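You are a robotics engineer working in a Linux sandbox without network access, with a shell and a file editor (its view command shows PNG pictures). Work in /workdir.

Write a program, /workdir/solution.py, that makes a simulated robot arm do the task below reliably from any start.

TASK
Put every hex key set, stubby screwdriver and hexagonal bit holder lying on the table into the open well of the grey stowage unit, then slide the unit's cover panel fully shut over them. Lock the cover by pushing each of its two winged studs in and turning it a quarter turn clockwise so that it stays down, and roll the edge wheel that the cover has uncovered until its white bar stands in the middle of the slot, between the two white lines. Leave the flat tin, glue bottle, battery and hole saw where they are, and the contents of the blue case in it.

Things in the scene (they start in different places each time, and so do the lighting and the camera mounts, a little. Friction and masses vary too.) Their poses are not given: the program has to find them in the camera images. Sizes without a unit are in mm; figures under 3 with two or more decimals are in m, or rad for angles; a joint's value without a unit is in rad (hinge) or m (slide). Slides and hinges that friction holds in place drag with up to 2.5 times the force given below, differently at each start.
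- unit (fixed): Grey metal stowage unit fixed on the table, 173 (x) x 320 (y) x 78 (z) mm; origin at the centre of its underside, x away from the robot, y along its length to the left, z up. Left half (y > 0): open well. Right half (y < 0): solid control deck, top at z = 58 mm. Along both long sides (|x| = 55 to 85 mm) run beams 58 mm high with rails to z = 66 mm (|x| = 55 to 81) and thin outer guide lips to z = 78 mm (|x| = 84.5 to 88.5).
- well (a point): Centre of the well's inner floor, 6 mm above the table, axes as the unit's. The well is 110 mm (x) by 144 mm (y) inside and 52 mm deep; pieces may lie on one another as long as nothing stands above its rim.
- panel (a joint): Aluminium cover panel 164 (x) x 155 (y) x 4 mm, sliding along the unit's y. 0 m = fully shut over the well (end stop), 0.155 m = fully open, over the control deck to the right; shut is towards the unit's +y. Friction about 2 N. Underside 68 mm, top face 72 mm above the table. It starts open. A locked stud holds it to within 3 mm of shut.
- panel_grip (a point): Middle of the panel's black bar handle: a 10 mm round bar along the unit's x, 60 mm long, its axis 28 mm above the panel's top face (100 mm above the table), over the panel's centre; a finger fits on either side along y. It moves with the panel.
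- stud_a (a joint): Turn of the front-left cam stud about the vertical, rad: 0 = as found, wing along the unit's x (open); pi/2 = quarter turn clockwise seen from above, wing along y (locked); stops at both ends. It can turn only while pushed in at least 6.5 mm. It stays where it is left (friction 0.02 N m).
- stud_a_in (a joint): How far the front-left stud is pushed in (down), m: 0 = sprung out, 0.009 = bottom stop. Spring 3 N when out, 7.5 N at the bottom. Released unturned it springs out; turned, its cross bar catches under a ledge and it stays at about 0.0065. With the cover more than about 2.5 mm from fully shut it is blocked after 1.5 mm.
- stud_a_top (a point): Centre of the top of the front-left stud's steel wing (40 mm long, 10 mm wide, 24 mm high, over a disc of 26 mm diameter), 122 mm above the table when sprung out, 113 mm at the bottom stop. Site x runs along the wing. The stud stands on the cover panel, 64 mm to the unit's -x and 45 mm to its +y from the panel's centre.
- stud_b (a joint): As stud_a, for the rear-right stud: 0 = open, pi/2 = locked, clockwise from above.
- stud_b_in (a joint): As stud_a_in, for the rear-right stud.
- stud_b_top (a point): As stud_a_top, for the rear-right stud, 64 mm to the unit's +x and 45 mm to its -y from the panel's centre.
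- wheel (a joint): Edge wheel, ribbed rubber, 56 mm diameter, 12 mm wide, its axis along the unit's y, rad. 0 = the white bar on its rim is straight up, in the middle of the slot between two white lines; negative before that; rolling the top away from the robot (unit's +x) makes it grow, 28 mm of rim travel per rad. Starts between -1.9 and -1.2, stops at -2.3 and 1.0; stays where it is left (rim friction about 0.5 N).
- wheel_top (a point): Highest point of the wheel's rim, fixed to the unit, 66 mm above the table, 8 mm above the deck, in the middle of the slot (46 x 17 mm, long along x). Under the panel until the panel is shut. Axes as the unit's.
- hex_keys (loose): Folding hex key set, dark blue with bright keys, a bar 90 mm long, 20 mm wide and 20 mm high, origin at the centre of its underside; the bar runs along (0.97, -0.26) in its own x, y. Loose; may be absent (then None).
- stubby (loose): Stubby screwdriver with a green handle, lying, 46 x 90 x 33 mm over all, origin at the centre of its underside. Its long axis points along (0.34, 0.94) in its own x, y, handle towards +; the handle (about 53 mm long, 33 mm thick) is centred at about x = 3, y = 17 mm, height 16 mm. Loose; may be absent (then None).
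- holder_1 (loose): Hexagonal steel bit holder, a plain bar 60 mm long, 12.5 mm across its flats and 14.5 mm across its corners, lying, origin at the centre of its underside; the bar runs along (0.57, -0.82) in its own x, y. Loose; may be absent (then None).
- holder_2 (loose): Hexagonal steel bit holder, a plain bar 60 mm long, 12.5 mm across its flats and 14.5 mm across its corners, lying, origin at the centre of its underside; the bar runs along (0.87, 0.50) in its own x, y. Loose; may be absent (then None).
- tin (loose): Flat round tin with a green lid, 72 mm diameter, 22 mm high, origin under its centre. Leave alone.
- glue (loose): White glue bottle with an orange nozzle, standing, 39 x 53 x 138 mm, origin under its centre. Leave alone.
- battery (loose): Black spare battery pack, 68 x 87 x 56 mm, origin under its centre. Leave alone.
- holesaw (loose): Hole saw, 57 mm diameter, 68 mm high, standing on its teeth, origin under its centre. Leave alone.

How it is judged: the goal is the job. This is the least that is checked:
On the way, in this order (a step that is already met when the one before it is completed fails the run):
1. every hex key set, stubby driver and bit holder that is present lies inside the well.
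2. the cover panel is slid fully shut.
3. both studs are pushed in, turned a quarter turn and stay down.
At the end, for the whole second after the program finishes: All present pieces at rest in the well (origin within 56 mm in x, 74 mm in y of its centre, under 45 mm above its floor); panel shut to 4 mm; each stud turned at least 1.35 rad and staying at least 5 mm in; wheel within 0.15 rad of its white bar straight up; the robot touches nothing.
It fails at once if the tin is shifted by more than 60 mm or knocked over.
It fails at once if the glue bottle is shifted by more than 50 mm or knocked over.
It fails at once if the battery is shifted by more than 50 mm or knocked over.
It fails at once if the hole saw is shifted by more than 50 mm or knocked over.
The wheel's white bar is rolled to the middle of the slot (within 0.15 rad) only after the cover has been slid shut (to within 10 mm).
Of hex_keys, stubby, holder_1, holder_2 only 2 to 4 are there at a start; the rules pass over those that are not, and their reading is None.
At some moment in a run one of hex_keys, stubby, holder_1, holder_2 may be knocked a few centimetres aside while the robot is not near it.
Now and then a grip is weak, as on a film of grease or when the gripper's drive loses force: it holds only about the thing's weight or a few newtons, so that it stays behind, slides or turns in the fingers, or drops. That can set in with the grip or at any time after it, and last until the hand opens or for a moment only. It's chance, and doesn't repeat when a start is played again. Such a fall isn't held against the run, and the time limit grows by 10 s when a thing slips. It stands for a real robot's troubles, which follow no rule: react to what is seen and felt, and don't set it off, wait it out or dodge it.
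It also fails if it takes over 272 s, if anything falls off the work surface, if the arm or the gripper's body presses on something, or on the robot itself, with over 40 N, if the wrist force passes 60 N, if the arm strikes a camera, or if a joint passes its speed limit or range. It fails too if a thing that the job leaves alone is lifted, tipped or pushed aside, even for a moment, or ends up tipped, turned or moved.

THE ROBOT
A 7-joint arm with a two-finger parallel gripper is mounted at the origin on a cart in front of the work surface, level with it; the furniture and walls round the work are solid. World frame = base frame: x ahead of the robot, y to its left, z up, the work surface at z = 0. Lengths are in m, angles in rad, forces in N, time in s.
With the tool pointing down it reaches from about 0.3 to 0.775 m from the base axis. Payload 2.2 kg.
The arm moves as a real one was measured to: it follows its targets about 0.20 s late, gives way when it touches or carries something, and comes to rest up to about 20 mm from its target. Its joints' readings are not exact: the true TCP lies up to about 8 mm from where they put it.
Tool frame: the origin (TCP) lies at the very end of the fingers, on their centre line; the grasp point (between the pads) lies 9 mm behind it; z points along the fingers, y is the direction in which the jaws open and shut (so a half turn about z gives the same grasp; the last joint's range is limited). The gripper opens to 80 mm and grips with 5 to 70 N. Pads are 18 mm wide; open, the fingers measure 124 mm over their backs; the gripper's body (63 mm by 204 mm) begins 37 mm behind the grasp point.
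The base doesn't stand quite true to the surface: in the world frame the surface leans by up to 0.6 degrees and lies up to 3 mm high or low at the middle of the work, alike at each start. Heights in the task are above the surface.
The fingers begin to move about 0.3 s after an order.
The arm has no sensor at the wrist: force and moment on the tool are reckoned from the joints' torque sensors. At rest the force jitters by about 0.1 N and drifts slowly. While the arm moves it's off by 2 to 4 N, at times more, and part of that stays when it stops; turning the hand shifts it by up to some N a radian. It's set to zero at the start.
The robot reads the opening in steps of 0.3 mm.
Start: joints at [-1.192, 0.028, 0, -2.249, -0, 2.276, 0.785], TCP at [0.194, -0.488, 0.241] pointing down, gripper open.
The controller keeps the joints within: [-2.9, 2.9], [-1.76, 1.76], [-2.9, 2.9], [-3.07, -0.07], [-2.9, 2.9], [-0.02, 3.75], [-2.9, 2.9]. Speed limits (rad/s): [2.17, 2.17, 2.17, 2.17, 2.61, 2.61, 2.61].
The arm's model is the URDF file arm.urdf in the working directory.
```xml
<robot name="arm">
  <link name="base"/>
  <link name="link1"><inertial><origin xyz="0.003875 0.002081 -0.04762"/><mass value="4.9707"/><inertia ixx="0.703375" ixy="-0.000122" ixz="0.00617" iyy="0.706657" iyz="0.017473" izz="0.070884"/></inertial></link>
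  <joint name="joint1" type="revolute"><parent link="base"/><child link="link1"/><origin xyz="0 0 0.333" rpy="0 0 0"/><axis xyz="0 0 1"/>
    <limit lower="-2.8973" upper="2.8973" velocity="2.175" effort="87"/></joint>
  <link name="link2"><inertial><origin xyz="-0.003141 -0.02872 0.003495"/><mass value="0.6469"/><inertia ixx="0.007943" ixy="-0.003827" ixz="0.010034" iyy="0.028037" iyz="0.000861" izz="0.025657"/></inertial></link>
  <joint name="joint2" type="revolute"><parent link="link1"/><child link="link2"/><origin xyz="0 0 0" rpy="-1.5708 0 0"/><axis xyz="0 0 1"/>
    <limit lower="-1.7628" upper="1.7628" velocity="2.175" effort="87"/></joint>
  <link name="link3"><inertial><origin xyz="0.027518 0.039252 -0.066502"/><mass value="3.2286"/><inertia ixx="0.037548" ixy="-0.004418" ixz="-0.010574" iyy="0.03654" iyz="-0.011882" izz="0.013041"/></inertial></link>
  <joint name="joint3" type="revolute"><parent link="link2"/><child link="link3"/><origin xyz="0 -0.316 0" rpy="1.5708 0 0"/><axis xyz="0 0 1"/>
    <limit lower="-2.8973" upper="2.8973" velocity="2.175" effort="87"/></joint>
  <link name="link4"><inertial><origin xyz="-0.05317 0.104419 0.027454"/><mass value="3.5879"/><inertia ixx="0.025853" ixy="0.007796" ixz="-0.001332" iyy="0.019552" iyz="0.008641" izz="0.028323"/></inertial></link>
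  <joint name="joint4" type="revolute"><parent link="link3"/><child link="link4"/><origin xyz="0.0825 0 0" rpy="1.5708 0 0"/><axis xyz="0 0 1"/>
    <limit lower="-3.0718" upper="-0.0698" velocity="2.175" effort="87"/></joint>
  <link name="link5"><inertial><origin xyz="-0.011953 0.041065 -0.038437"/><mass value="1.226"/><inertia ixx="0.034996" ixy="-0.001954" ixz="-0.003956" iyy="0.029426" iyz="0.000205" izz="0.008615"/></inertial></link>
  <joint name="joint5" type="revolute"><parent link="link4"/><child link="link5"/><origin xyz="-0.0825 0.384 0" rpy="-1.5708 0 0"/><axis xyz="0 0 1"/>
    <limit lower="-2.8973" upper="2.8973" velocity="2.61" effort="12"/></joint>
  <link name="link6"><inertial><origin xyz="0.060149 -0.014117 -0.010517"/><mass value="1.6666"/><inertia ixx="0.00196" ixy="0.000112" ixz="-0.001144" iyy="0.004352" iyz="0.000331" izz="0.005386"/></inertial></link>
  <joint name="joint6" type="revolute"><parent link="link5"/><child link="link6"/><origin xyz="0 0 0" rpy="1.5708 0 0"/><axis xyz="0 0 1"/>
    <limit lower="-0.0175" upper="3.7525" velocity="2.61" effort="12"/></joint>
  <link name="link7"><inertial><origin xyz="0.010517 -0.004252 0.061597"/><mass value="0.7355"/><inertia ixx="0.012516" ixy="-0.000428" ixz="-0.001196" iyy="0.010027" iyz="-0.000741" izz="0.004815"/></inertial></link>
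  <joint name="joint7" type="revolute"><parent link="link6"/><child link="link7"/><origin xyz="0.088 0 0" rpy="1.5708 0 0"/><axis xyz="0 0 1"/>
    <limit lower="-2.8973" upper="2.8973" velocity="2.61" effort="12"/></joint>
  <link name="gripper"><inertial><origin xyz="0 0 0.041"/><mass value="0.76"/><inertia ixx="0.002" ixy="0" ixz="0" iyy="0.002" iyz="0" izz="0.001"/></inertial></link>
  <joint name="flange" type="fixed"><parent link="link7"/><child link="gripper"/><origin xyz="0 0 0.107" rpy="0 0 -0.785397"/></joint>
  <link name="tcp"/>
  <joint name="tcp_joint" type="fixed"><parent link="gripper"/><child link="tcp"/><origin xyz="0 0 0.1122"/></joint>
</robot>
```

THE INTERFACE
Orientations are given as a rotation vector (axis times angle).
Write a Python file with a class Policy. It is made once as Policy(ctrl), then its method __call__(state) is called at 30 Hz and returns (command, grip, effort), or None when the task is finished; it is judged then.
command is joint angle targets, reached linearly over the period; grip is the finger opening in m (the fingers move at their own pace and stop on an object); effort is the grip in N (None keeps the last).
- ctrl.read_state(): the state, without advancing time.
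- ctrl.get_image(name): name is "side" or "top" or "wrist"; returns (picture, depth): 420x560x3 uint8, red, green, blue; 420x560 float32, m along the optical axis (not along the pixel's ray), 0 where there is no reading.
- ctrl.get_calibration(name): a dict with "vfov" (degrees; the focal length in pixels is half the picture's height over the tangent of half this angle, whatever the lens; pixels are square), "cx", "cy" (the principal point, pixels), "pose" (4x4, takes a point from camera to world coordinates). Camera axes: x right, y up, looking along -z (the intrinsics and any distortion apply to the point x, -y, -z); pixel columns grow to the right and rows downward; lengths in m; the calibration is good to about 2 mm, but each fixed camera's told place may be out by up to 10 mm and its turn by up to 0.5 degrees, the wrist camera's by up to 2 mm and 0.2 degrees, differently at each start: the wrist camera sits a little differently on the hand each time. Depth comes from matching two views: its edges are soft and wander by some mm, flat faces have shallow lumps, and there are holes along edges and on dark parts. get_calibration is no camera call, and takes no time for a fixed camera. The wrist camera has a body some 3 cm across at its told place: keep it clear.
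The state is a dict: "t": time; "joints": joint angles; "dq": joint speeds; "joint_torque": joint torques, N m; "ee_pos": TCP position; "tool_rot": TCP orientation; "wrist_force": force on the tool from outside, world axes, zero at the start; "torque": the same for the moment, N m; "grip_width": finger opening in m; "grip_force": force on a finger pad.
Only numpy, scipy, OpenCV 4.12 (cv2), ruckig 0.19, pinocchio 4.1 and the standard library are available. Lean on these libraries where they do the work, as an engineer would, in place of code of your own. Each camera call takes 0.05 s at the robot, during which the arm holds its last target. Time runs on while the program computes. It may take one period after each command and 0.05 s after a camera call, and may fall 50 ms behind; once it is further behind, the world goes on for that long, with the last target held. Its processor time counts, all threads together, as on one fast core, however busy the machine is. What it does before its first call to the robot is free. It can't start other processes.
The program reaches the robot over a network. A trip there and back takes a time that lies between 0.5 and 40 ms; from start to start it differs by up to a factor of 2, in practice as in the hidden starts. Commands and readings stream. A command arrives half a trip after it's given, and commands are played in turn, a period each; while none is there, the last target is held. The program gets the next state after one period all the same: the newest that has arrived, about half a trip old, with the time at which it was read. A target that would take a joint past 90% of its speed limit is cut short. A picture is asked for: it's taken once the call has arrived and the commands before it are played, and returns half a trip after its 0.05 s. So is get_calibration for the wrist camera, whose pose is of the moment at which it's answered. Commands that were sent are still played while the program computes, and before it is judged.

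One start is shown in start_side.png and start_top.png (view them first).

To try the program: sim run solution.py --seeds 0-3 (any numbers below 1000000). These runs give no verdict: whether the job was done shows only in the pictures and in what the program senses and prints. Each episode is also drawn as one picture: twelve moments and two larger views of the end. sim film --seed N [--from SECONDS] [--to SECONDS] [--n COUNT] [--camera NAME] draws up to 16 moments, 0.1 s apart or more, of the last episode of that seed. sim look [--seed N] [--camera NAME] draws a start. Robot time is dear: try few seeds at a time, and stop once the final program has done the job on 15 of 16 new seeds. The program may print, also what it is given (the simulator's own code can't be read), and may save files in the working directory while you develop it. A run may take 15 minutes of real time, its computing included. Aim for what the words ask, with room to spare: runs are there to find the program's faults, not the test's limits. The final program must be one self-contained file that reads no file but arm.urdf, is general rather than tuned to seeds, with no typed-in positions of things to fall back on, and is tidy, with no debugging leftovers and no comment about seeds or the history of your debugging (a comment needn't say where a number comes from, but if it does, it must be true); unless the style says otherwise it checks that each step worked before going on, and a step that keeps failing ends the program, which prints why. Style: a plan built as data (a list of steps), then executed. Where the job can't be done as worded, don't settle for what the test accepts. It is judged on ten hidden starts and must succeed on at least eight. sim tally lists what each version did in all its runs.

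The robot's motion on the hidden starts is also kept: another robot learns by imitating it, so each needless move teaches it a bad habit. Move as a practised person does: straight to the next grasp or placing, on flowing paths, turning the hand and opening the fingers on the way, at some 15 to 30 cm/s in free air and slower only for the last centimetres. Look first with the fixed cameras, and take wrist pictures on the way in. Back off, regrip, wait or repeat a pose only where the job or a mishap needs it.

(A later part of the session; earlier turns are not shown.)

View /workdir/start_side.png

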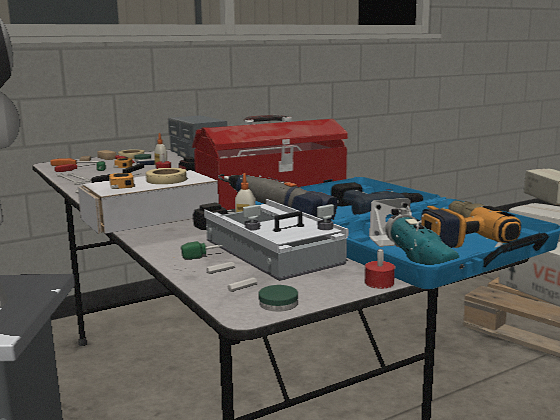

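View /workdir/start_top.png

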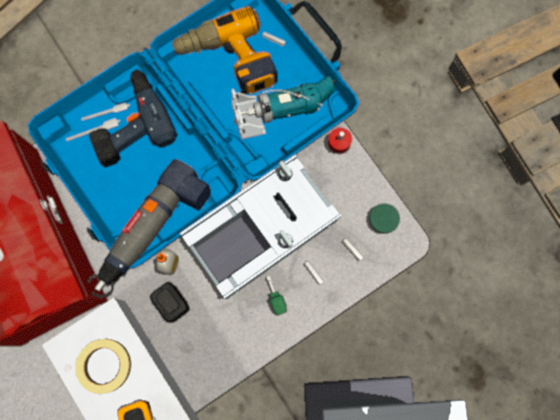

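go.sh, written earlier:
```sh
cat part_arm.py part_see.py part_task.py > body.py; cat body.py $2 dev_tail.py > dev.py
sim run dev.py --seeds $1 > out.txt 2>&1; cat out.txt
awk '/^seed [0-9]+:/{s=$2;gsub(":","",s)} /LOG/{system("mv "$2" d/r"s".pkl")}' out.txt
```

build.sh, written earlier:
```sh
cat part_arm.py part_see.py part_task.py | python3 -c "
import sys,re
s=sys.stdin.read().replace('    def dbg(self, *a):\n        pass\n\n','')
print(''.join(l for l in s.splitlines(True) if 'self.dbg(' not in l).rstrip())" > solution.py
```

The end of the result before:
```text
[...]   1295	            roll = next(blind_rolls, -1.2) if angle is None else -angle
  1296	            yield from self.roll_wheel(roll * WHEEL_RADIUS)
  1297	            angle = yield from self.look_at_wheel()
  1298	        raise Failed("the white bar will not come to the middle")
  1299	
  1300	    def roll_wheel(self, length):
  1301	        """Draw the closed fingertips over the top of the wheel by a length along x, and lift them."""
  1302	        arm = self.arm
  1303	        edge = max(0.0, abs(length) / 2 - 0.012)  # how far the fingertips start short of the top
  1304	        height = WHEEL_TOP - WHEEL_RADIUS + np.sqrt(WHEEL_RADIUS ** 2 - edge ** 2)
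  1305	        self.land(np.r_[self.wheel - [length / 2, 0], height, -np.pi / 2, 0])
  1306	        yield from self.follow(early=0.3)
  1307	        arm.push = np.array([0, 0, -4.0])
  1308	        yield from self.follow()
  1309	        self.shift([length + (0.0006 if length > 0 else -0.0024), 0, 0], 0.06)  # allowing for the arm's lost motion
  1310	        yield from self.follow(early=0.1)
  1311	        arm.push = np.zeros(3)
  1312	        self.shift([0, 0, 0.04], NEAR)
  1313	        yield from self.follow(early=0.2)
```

```bash
cd /workdir && wc -l part_*.py && cat part_arm.py && cat part_see.py | head -250
```

```bash
cd /workdir && sed -n 251,700p part_see.py
```

```bash
cd /workdir && sed -n 1,330p part_task.py
```

```bash
cd /workdir && sed -n 331,800p part_task.py; cat build.sh go.sh t6.py
```

```text
  199 part_arm.py
  192 part_arm0.py
  515 part_see.py
  618 part_task.py
 1524 total
"""Stow the loose pieces in the unit's well, shut and lock the cover, centre the wheel.

The top camera gives a first map of the table; wrist pictures taken on the way refine it.
Targets are planned in the unit's frame as poses (x, y, z, yaw, lean), where a positive
lean swings the fingertips ahead of the hand. Units are m, rad, N and s.
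"""
from collections import deque, namedtuple
from dataclasses import dataclass

import cv2
import numpy as np
import pinocchio as pin
import ruckig
from scipy import ndimage
from scipy.interpolate import CubicHermiteSpline
from scipy.spatial.transform import Rotation

cv2.setNumThreads(1)

PERIOD, EXPOSURE = 1 / 30, 0.05


class Failed(Exception):
    """A step did not do what it should; it may be tried again."""


class Hopeless(Exception):
    """The job cannot be finished."""


def hand_rotation(yaw, lean, roll=0.0):
    """Tool orientation(s); all zero is pointing down with the camera towards +x."""
    angles = np.stack(np.broadcast_arrays(yaw, -lean, np.pi + roll), -1)
    return Rotation.from_euler("ZYX", angles).as_matrix()


def hand_angles(rotation):
    yaw, pitch, roll = Rotation.from_matrix(rotation).as_euler("ZYX")
    return np.array([yaw, -pitch, roll % (2 * np.pi) - np.pi])


def heading(angle):
    return np.array([np.cos(angle), np.sin(angle)])


def half_turn(angle):
    """The same line direction, within a quarter turn of zero."""
    return (angle + np.pi / 2) % np.pi - np.pi / 2


# ---------------------------------------------------------------------------- motion

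class Stroke:
    """A jerk-limited straight change of pose. Overlapping strokes add up to a flowing path."""

    TURN_LENGTHS = np.array([0.2, 0.4, 0.4])  # a turn of 1 rad takes as long as a move of this length

    def __init__(self, change, speed, start=0.0):
        self.change, self.start = np.asarray(change, float), start
        length = max(np.linalg.norm(self.change[:3]), np.linalg.norm(self.TURN_LENGTHS * self.change[3:]), 1e-5)
        request, profile = ruckig.InputParameter(1), ruckig.Trajectory(1)
        request.target_position = [length]
        request.max_velocity, request.max_acceleration, request.max_jerk = [speed], [1.0], [5.0]
        ruckig.Ruckig(1).calculate(request, profile)
        self.duration = profile.duration
        self.times = np.linspace(0, self.duration, int(self.duration * 100) + 3)
        self.shares = np.array([profile.at_time(t)[0][0] for t in self.times]) / length

    @property
    def end(self):
        return self.start + self.duration

    def at(self, t):
        return np.multiply.outer(np.interp(t - self.start, self.times, self.shares), self.change)

    def brake(self, t, seconds):
        """From time t on, let the stroke's clock slow to a halt."""
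        self.duration = max(t + seconds - self.start, 0.0)
        times = np.linspace(0, self.duration, int(self.duration * 100) + 2)
        late = np.maximum(times + self.start - t, 0)
        self.times, self.shares = times, np.interp(times - late ** 2 / (2 * seconds), self.times, self.shares)

    def time_to(self, share):
        return np.interp(share, self.shares, self.times)


class Arm:
    """Follows a sum of strokes in the world, as poses (x, y, z, yaw, lean, roll).

    The joint targets act through a soft spring and damper against dry friction, so each
    target is moved off the wanted posture by the stretch that yields the torque needed.
    """

    # Fitted to a recording of the arm following free-air moves.
    DELAY = 0.11
    JOINT_SPRING = np.diag([40.0, 30, 50, 25, 35, 25, 10])
    JOINT_DAMPER = np.diag([5.3, 7.0, 5.0, 6.1, 3.5, 2.5, 1.3])
    HAND_SPRING = np.diag([360.0] * 3 + [16.0] * 3)
    HAND_DAMPER = np.diag([32.0] * 3 + [2.1] * 3)
    FRICTION = np.array([0.77, 1.13, 0.8, 0.77, 0.84, 0.67, 0.38])
    TORQUE_BIAS = np.array([0.0, -0.43, 0.0, 0.18, 0.09, 0.2, 0.0])
    SAG = 2.7

    # The spare freedom keeps the elbow up and the forearm untwisted, which a leaning hand needs.
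    POSTURE_COST = np.array([0, 0, 1.0, 0, 1.5, 0, 0])
    SLACK = np.array([1e-7, 1e-7, 1e-7, 0.08, 0.08, 1e-7])  # a little tilt is given up near singular postures

    def __init__(self):
        self.model = pin.buildModelFromUrdf("arm.urdf")
        self.data = self.model.createData()
        self.tcp, self.flange = self.model.getFrameId("tcp"), self.model.getFrameId("gripper")
        self.lower = self.model.lowerPositionLimit + 0.03
        self.upper = self.model.upperPositionLimit - 0.03
        self.strokes, self.clock, self.state = [], 0.0, None
        self.trim = np.zeros(7)
        self.push = np.zeros(3)  # force to exert; the position along it is left to give way
        self.pushing = np.zeros(3)
        self.opening, self.effort = 0.08, 20.0

    def update(self, state):
        if self.state is None:
            self.posture = np.array(state["joints"], float)
            self.origin = np.r_[state["ee_pos"],
                                hand_angles(Rotation.from_rotvec(state["tool_rot"]).as_matrix())]
        else:
            self.clock += np.clip(state["t"] - self.state["t"], PERIOD / 2, 0.14)
        self.state = state
        for stroke in [s for s in self.strokes if s.end < self.clock - 0.1]:
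            self.origin = self.origin + stroke.at(np.inf)
            self.strokes.remove(stroke)

    def pose_at(self, t):
        return sum((s.at(t) for s in self.strokes), self.origin + np.zeros(np.shape(t) + (6,)))

    @property
    def goal(self):
        return self.pose_at(np.inf)

    @property
    def soonest(self):
        """The earliest time on the path that a command can still act on."""
        return self.clock + self.DELAY + PERIOD

    @property
    def end(self):
        return max([s.end for s in self.strokes], default=-np.inf)

    def move(self, goal, speed, overlap=0.0):
        """Add a stroke to goal, starting this long before the path so far ends."""
        self.strokes.append(Stroke(goal - self.goal, speed, max(self.soonest, self.end - overlap)))

    def stop(self, seconds=0.3):
        """Drop what is left of the path and brake."""
        self.strokes = [s for s in self.strokes if s.start < self.soonest]
        for stroke in self.strokes:
            stroke.brake(self.soonest, seconds)

    def solve(self, pose):
        """Joint angles for a pose, from the present posture."""
        q, wanted = self.posture.copy(), hand_rotation(*pose[3:])
        system = np.diag(np.r_[self.POSTURE_COST + 0.2, -self.SLACK])
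        for _ in range(25):
            jacobian = pin.computeFrameJacobian(self.model, self.data, q, self.tcp, pin.LOCAL_WORLD_ALIGNED)
            place = pin.updateFramePlacement(self.model, self.data, self.tcp)
            system[7:, :7], system[:7, 7:] = jacobian, jacobian.T
            step = np.linalg.solve(system, np.concatenate(
                [-self.POSTURE_COST * q, pose[:3] - place.translation, pin.log3(wanted @ place.rotation.T)]))[:7]
            q += np.clip(step, -0.5, 0.5)
            if np.abs(step).max() < 1e-5:
                break
        return np.clip(q, self.lower, self.upper)

    def command(self, ahead=0.0):
        """Joint targets for this period."""
        q, t = self.state["joints"], self.clock + self.DELAY + ahead
        self.posture = self.solve(self.pose_at(self.clock))
        before, wanted, after = (self.solve(self.pose_at(t + k * PERIOD)) for k in (-1, 0, 1))
        speed, acceleration = (after - before) / (2 * PERIOD), (after - 2 * wanted + before) / PERIOD ** 2

        flange, tcp = (pin.computeFrameJacobian(self.model, self.data, q, frame, pin.LOCAL_WORLD_ALIGNED).copy()
                       for frame in (self.flange, self.tcp))
        spring = self.JOINT_SPRING + flange.T @ self.HAND_SPRING @ flange
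        damper = self.JOINT_DAMPER + flange.T @ self.HAND_DAMPER @ flange
        inertia = (pin.rnea(self.model, self.data, wanted, speed, acceleration).copy()
                   - pin.computeGeneralizedGravity(self.model, self.data, wanted))

        ramp = 0.55 if self.push.any() else 2.0
        self.pushing += np.clip(self.push - self.pushing, -ramp, ramp)
        error = self.posture - q
        if np.linalg.norm(self.pushing) > 0.1:
            along = self.pushing / np.linalg.norm(self.pushing)
            error -= np.linalg.pinv(tcp)[:, :3] @ along * (along @ tcp[:3] @ error)
        else:
            self.trim = np.clip(self.trim + PERIOD * spring @ np.clip(error, -0.004, 0.004),
                                -0.3 * self.FRICTION, 0.3 * self.FRICTION)
        torque = (inertia + damper @ speed + self.TORQUE_BIAS + self.SAG * flange[2]
                  + 0.9 * self.FRICTION * np.tanh(speed / 0.015 + error / 0.003)
                  + 0.3 * spring @ np.clip(error, -0.04, 0.04) + self.trim + tcp[:3].T @ self.pushing)
        return np.clip(wanted + np.linalg.solve(spring, torque), self.lower, self.upper)


# ---------------------------------------------------------------------------- the unit

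WELL_HALF_WIDTH, WELL_Y, WELL_FLOOR, RIM = 0.055, (0.008, 0.152), 0.006, 0.058
COVER_OPEN, COVER_SHUT = -0.07, 0.08  # y of the cover's centre; open is good to 5 mm
STUDS = {"a": (-0.064, 0.045), "b": (0.064, -0.045)}  # from the cover's centre
STUD_TOP, HANDLE_HEIGHT = 0.122, 0.1
WHEEL_RADIUS, WHEEL_TOP = 0.028, 0.066

CELL = 0.002  # maps are grids over the unit's x and y
GRID_CORNER, GRID_SHAPE = np.array([-0.36, -0.40]), (290, 400)
GRID = GRID_CORNER + CELL * np.moveaxis(np.indices(GRID_SHAPE), 0, -1)
IN_WELL = (np.abs(GRID[..., 0]) < WELL_HALF_WIDTH) & (GRID[..., 1] > WELL_Y[0]) & (GRID[..., 1] < WELL_Y[1])


def unit_boxes(cover, locked=()):
    """The table and the unit as boxes: centres and half sizes."""
    fixed = [(-900, 900, -900, 900, -200, 0), (-85, 85, -160, 160, -200, 6),
             (-85, 85, -160, 8, -200, 58), (-85, 85, 152, 160, -200, 58)]
    for s in (-1, 1):
        fixed += [(55 * s, 85 * s, -160, 160, -200, 58), (55 * s, 81 * s, -160, 160, 40, 66),
                  (84.5 * s, 88.5 * s, -160, 160, 58, 78)]
    sliding = [(-82, 82, -77.5, 77.5, 60, 72), (-34, 34, -5, 5, 95, 105)]
    for name, (x, y) in STUDS.items():
        x, y = 1000 * x, 1000 * y
        dx, dy, top = (5, 20, 115.5) if name in locked else (20, 5, 122)
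        sliding += [(x - 15, x + 15, y - 15, y + 15, 60, 86), (x - 12, x + 12, y - 12, y + 12, 80, top - 24),
                    (x - dx, x + dx, y - dy, y + dy, top - 24, top)]
    bounds = np.reshape(fixed + sliding, (-1, 3, 2)) / 1000
    bounds[len(fixed):, 1] += cover
    return bounds.mean(2), np.ptp(bounds, axis=2) / 2


def cells(xy):
    index = np.rint((xy - GRID_CORNER) / CELL).astype(int)
    return np.clip(index[..., 0], 0, GRID_SHAPE[0] - 1), np.clip(index[..., 1], 0, GRID_SHAPE[1] - 1)


def grow(grid, margin):
    size = 2 * round(margin / CELL) + 1
    grown = cv2.dilate(grid.astype(np.float32), cv2.getStructuringElement(cv2.MORPH_ELLIPSE, (size, size)))
    return grown.astype(grid.dtype)


def unit_heights(cover, locked=()):
    heights = np.zeros(GRID_SHAPE, np.float32)
    for centre, half in zip(*unit_boxes(cover, locked)):
        (i0, j0), (i1, j1) = cells(centre[:2] - half[:2]), cells(centre[:2] + half[:2])
        patch = heights[i0:i1 + 1, j0:j1 + 1]
        np.maximum(patch, centre[2] + half[2], out=patch)
    return heights


def rasterise(points):
    """Highest point in each cell; NaN where there is none."""
    heights = np.full(GRID_SHAPE, -np.inf, np.float32)
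    np.maximum.at(heights, cells(points[:, :2]), points[:, 2].astype(np.float32))
    heights[[0, -1]] = heights[:, [0, -1]] = -np.inf
    heights[np.isinf(heights)] = np.nan
    return heights


def fit_unit(points, unit, boxes, scales, doubt):
    """Robust fit of the unit's pose to world points, in rounds of shrinking outlier distance.

    The first rounds only level it. doubt is how far the given pose may be out sideways; it
    holds the directions that the points say little about.
    """
    centres, halves = boxes
    moved = np.zeros(6)
    for k, scale in enumerate(scales):
        levelling = k < 2
        prior = np.array([1e4, 1e4, 0.01, 1e-3, 1e-3, 1e4] if levelling else
                         [(0.008 / doubt) ** 2] * 2 + [0.01, 1e-3, 1e-3, 3e-6 / doubt ** 2])
        local = (points - unit.translation) @ unit.rotation
        if not levelling:
            local = local[(local[:, 2] < 0.010) | (local[:, 2] > 0.046)]  # loose pieces lie between
        offset = local[:, None] - centres
        gap = np.abs(offset) - halves
        outside = np.maximum(gap, 0)
        distance = np.sqrt(np.einsum("ijk,ijk->ij", outside, outside)) + np.minimum(gap.max(2), 0)
        nearest = np.arange(len(local)), distance.argmin(1)
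        gap, outside, distance = gap[nearest], outside[nearest], distance[nearest]
        normal = np.sign(offset[nearest]) * np.where(
            distance[:, None] > 0, outside / np.maximum(distance, 1e-9)[:, None], gap == gap.max(1, keepdims=True))
        jacobian = np.c_[normal, np.cross(local, normal)]
        weighted = jacobian.T / (1 + (distance / scale) ** 2) ** 2
        step = np.linalg.solve(weighted @ jacobian + np.diag(prior), weighted @ distance - prior * moved)
        moved += step
        unit = unit * pin.SE3(pin.exp3(step[3:]), step[:3])
    return unit


def spread_sample(local, count):
    """Indices of points on and around the unit, favouring those near steps in height."""
    near = np.flatnonzero((local[:, 0] > -0.22) & (local[:, 0] < 0.09) & (np.abs(local[:, 1]) < 0.3)
                          & (np.abs(local[:, 2] - 0.05) < 0.09)
                          & ((local[:, 0] < -0.06) | (np.abs(local[:, 1]) < 0.185)))
    heights = rasterise(local[near])
    steps = grow(np.nan_to_num(heights, nan=-1), 0.008) + grow(np.nan_to_num(-heights, nan=-1), 0.008)
    borders = grow(np.isnan(heights), 0.006) & (heights > 0.046)
    telling = near[((steps > 0.004) | borders)[cells(local[near, :2])] & (local[near, 0] > -0.11)]
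    return np.concatenate([part[::len(part) // share + 1]
                           for part, share in ((near, count // 3), (telling, 2 * count // 3))])


# ---------------------------------------------------------------------------- seeing

class Picture:
    """Colour and depth from a camera at a known place in the world."""

    def __init__(self, colour, depth, lens, place):
        self.colour, self.depth, self.place = colour, depth, place
        self.focal = depth.shape[0] / 2 / np.tan(np.radians(lens["vfov"]) / 2)
        self.centre = np.array([lens["cx"], lens["cy"]])

    def points(self, stride, steepest):
        """World points and their colours, without the smear along depth edges."""
        depth = cv2.medianBlur(self.depth, 3)
        jump = cv2.morphologyEx(depth, cv2.MORPH_GRADIENT, np.ones((3, 3), np.uint8))
        rows, columns = np.nonzero(((depth > 0) & (jump < steepest * depth))[::stride, ::stride])
        rows, columns = rows * stride, columns * stride
        rays = np.c_[(columns - self.centre[0]) / self.focal, (self.centre[1] - rows) / self.focal, -np.ones(len(rows))]
        points = (rays * depth[rows, columns, None]) @ self.place.rotation.T + self.place.translation
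        return points, self.colour[rows, columns].astype(np.float32)

    def sample(self, points):
        """Colours at a 2-D array of world points."""
        seen = (points - self.place.translation) @ self.place.rotation
        pixels = self.centre + self.focal * seen[..., :2] * [-1, 1] / seen[..., 2:]
        return cv2.remap(self.colour.astype(np.float32), pixels.astype(np.float32), None, cv2.INTER_LINEAR)


def is_green(colour):
    return colour[..., 1] > 1.2 * np.maximum(colour[..., 0], 0.9 * colour[..., 2]) + 3


# length and height of the piece, width between the fingers, fingertip height when gripping
Shape = namedtuple("Shape", "length height width grip_height")
SHAPES = {"stubby driver": Shape(0.092, 0.033, 0.033, 0.007),
          "hex key set": Shape(0.090, 0.020, 0.020, 0.003),
          "bit holder": Shape(0.060, 0.0125, 0.0145, 0.001)}
TIN_RADIUS, TIN_HEIGHT = 0.036, 0.022
STUBBY_HANDLE = 0.053
STUBBY_BALANCE = 0.015  # from its middle to where it is gripped, towards the handle


@dataclass(eq=False)
class Piece:
    kind: str
    place: np.ndarray     # where to grip it
    yaw: float            # along it; for the stubby driver, towards the blade
    base: float = 0.0     # height of what it lies on
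    whole: bool = False   # the wrist camera has seen all of it
    faint: bool = False   # only a weak hint in the top camera's picture

    @property
    def shape(self):
        return SHAPES[self.kind]

    @property
    def middle(self):
        return self.place + (self.kind == "stubby driver") * STUBBY_BALANCE * heading(self.yaw)

    def footprint(self, margin=0.0):
        return bar_cells(self.middle, self.yaw, self.shape.length + 2 * margin, self.shape.width + 2 * margin)


def bar_cells(middle, yaw, length, width):
    corners = cv2.boxPoints((tuple(middle), (length, width), np.degrees(yaw)))
    outline = np.rint((corners - GRID_CORNER) / CELL)[:, ::-1].astype(np.int32)
    return cv2.fillConvexPoly(np.zeros(GRID_SHAPE, np.uint8), outline, 1) > 0


def blobs(mask, least_area):
    """Connected patches of a map, as masks; small holes are bridged."""
    mask = cv2.morphologyEx(mask.astype(np.uint8), cv2.MORPH_CLOSE, np.ones((3, 3), np.uint8))
    count, labels, stats, _ = cv2.connectedComponentsWithStats(mask)
    return [labels == k for k in range(1, count) if stats[k, cv2.CC_STAT_AREA] * CELL ** 2 >= least_area]


def measure_bar(xy):
    """Middle, direction, length and width of an oblong patch of points."""
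    mean = xy.mean(0)
    axes = np.linalg.eigh(np.cov((xy - mean).T))[1][:, ::-1]
    low, high = np.percentile((xy - mean) @ axes, [1, 99], axis=0)
    length, width = high - low + CELL
    return mean + axes @ (low + high) / 2, half_turn(np.arctan2(axes[1, 0], axes[0, 0])), length, width


def find_unit(points):
    """Rough pose of the unit among the top camera's points, by matching its height map."""
    shrink = lambda grid: cv2.resize(grid, None, fx=1 / 4, fy=1 / 4, interpolation=cv2.INTER_AREA)
    (i0, j0), (i1, j1) = cells(np.array([-0.12, -0.18])), cells(np.array([0.09, 0.18]))
    template = shrink(unit_heights(COVER_OPEN)[i0:i1, j0:j1])
    cell, half = 4 * CELL, 120
    points = points[np.linalg.norm(points[:, :2], axis=1) < 0.95]
    index = tuple(np.rint(points[:, :2] / cell).astype(int).T + half)
    heights = np.full((2 * half, 2 * half), -0.02, np.float32)
    np.maximum.at(heights, index, np.minimum(points[:, 2], 0.13).astype(np.float32))
    heights = cv2.medianBlur(heights, 3)
    matches = []
    for yaw in np.radians(np.arange(-75, 76, 5)):
        turn = pin.rpy.rpyToMatrix(0, 0, yaw)
        warp = cv2.getRotationMatrix2D((half, half), -np.degrees(yaw), 1)
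        turned = cv2.warpAffine(heights, warp, heights.shape)[half:]
        squares = cv2.matchTemplate(turned, template, cv2.TM_SQDIFF) / template.size
        offsets = cv2.matchTemplate(turned, np.ones_like(template), cv2.TM_CCORR) / template.size - template.mean()
        misfit, _, (j, i), _ = cv2.minMaxLoc(squares - offsets ** 2)
        origin = np.array([i, j - half]) * cell - (GRID[i0, j0] + 1.5 * CELL)
        matches.append((misfit, pin.SE3(turn, turn @ np.r_[origin, offsets[i, j]])))
    misfit, unit = min(matches, key=lambda match: match[0])
    if misfit > 0.6 * template.var():
        raise Hopeless("the top camera does not show the stowage unit")
    return unit


def find_bars(cues, free, width, length):
    """How well a bar fits each cell, and its yaw.

    cues are maps, scaled so that a bar stands about 1 above both its sides in each of them.
    The weakest cue counts, so a shadow, which is only dark, scores nothing.
    """
    best, best_yaw = np.zeros(GRID_SHAPE, np.float32), np.zeros(GRID_SHAPE)
    centre, size = (GRID_SHAPE[1] / 2, GRID_SHAPE[0] / 2), GRID_SHAPE[::-1]
    side = round((width / 2 + 0.006) / CELL)
    stack = cv2.blur(np.dstack(cues + [free]).astype(np.float32), (3, 3))
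    for yaw in np.radians(np.arange(-90, 90, 15)):
        warp = cv2.getRotationMatrix2D(centre, -np.degrees(yaw), 1)
        turned = cv2.warpAffine(stack, warp, size)
        core = cv2.blur(turned, (max(1, round(width / CELL) - 5) | 1, 1))
        contrast = core - np.maximum(np.roll(turned, side, 1), np.roll(turned, -side, 1))
        layers = [(np.clip(contrast[..., k], -1, 1) + 0.5) * turned[..., -1] - 0.5 for k in range(len(cues))]
        score = np.minimum.reduce([cv2.blur(layer, (1, round(length / CELL) | 1)) for layer in layers])
        score = cv2.warpAffine(score, warp, size, flags=cv2.INTER_LINEAR | cv2.WARP_INVERSE_MAP)
        best_yaw[score > best] = yaw
        best = np.maximum(best, score)
    return best, best_yaw


class Scene:
    """What is known of the work: the unit's pose in the world, and maps in the unit's frame."""

    def __init__(self, top):
        """Start from the top camera's picture."""
        points, _ = top.points(1, 0.05)
        self.unit, self.cover, self.locked = find_unit(points), COVER_OPEN, set()
        sample = points[spread_sample(self.to_local(points), 1800)]
        self.unit = fit_unit(sample, self.unit, unit_boxes(self.cover), [0.025] * 5 + [0.012] * 9, 0.02)
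```

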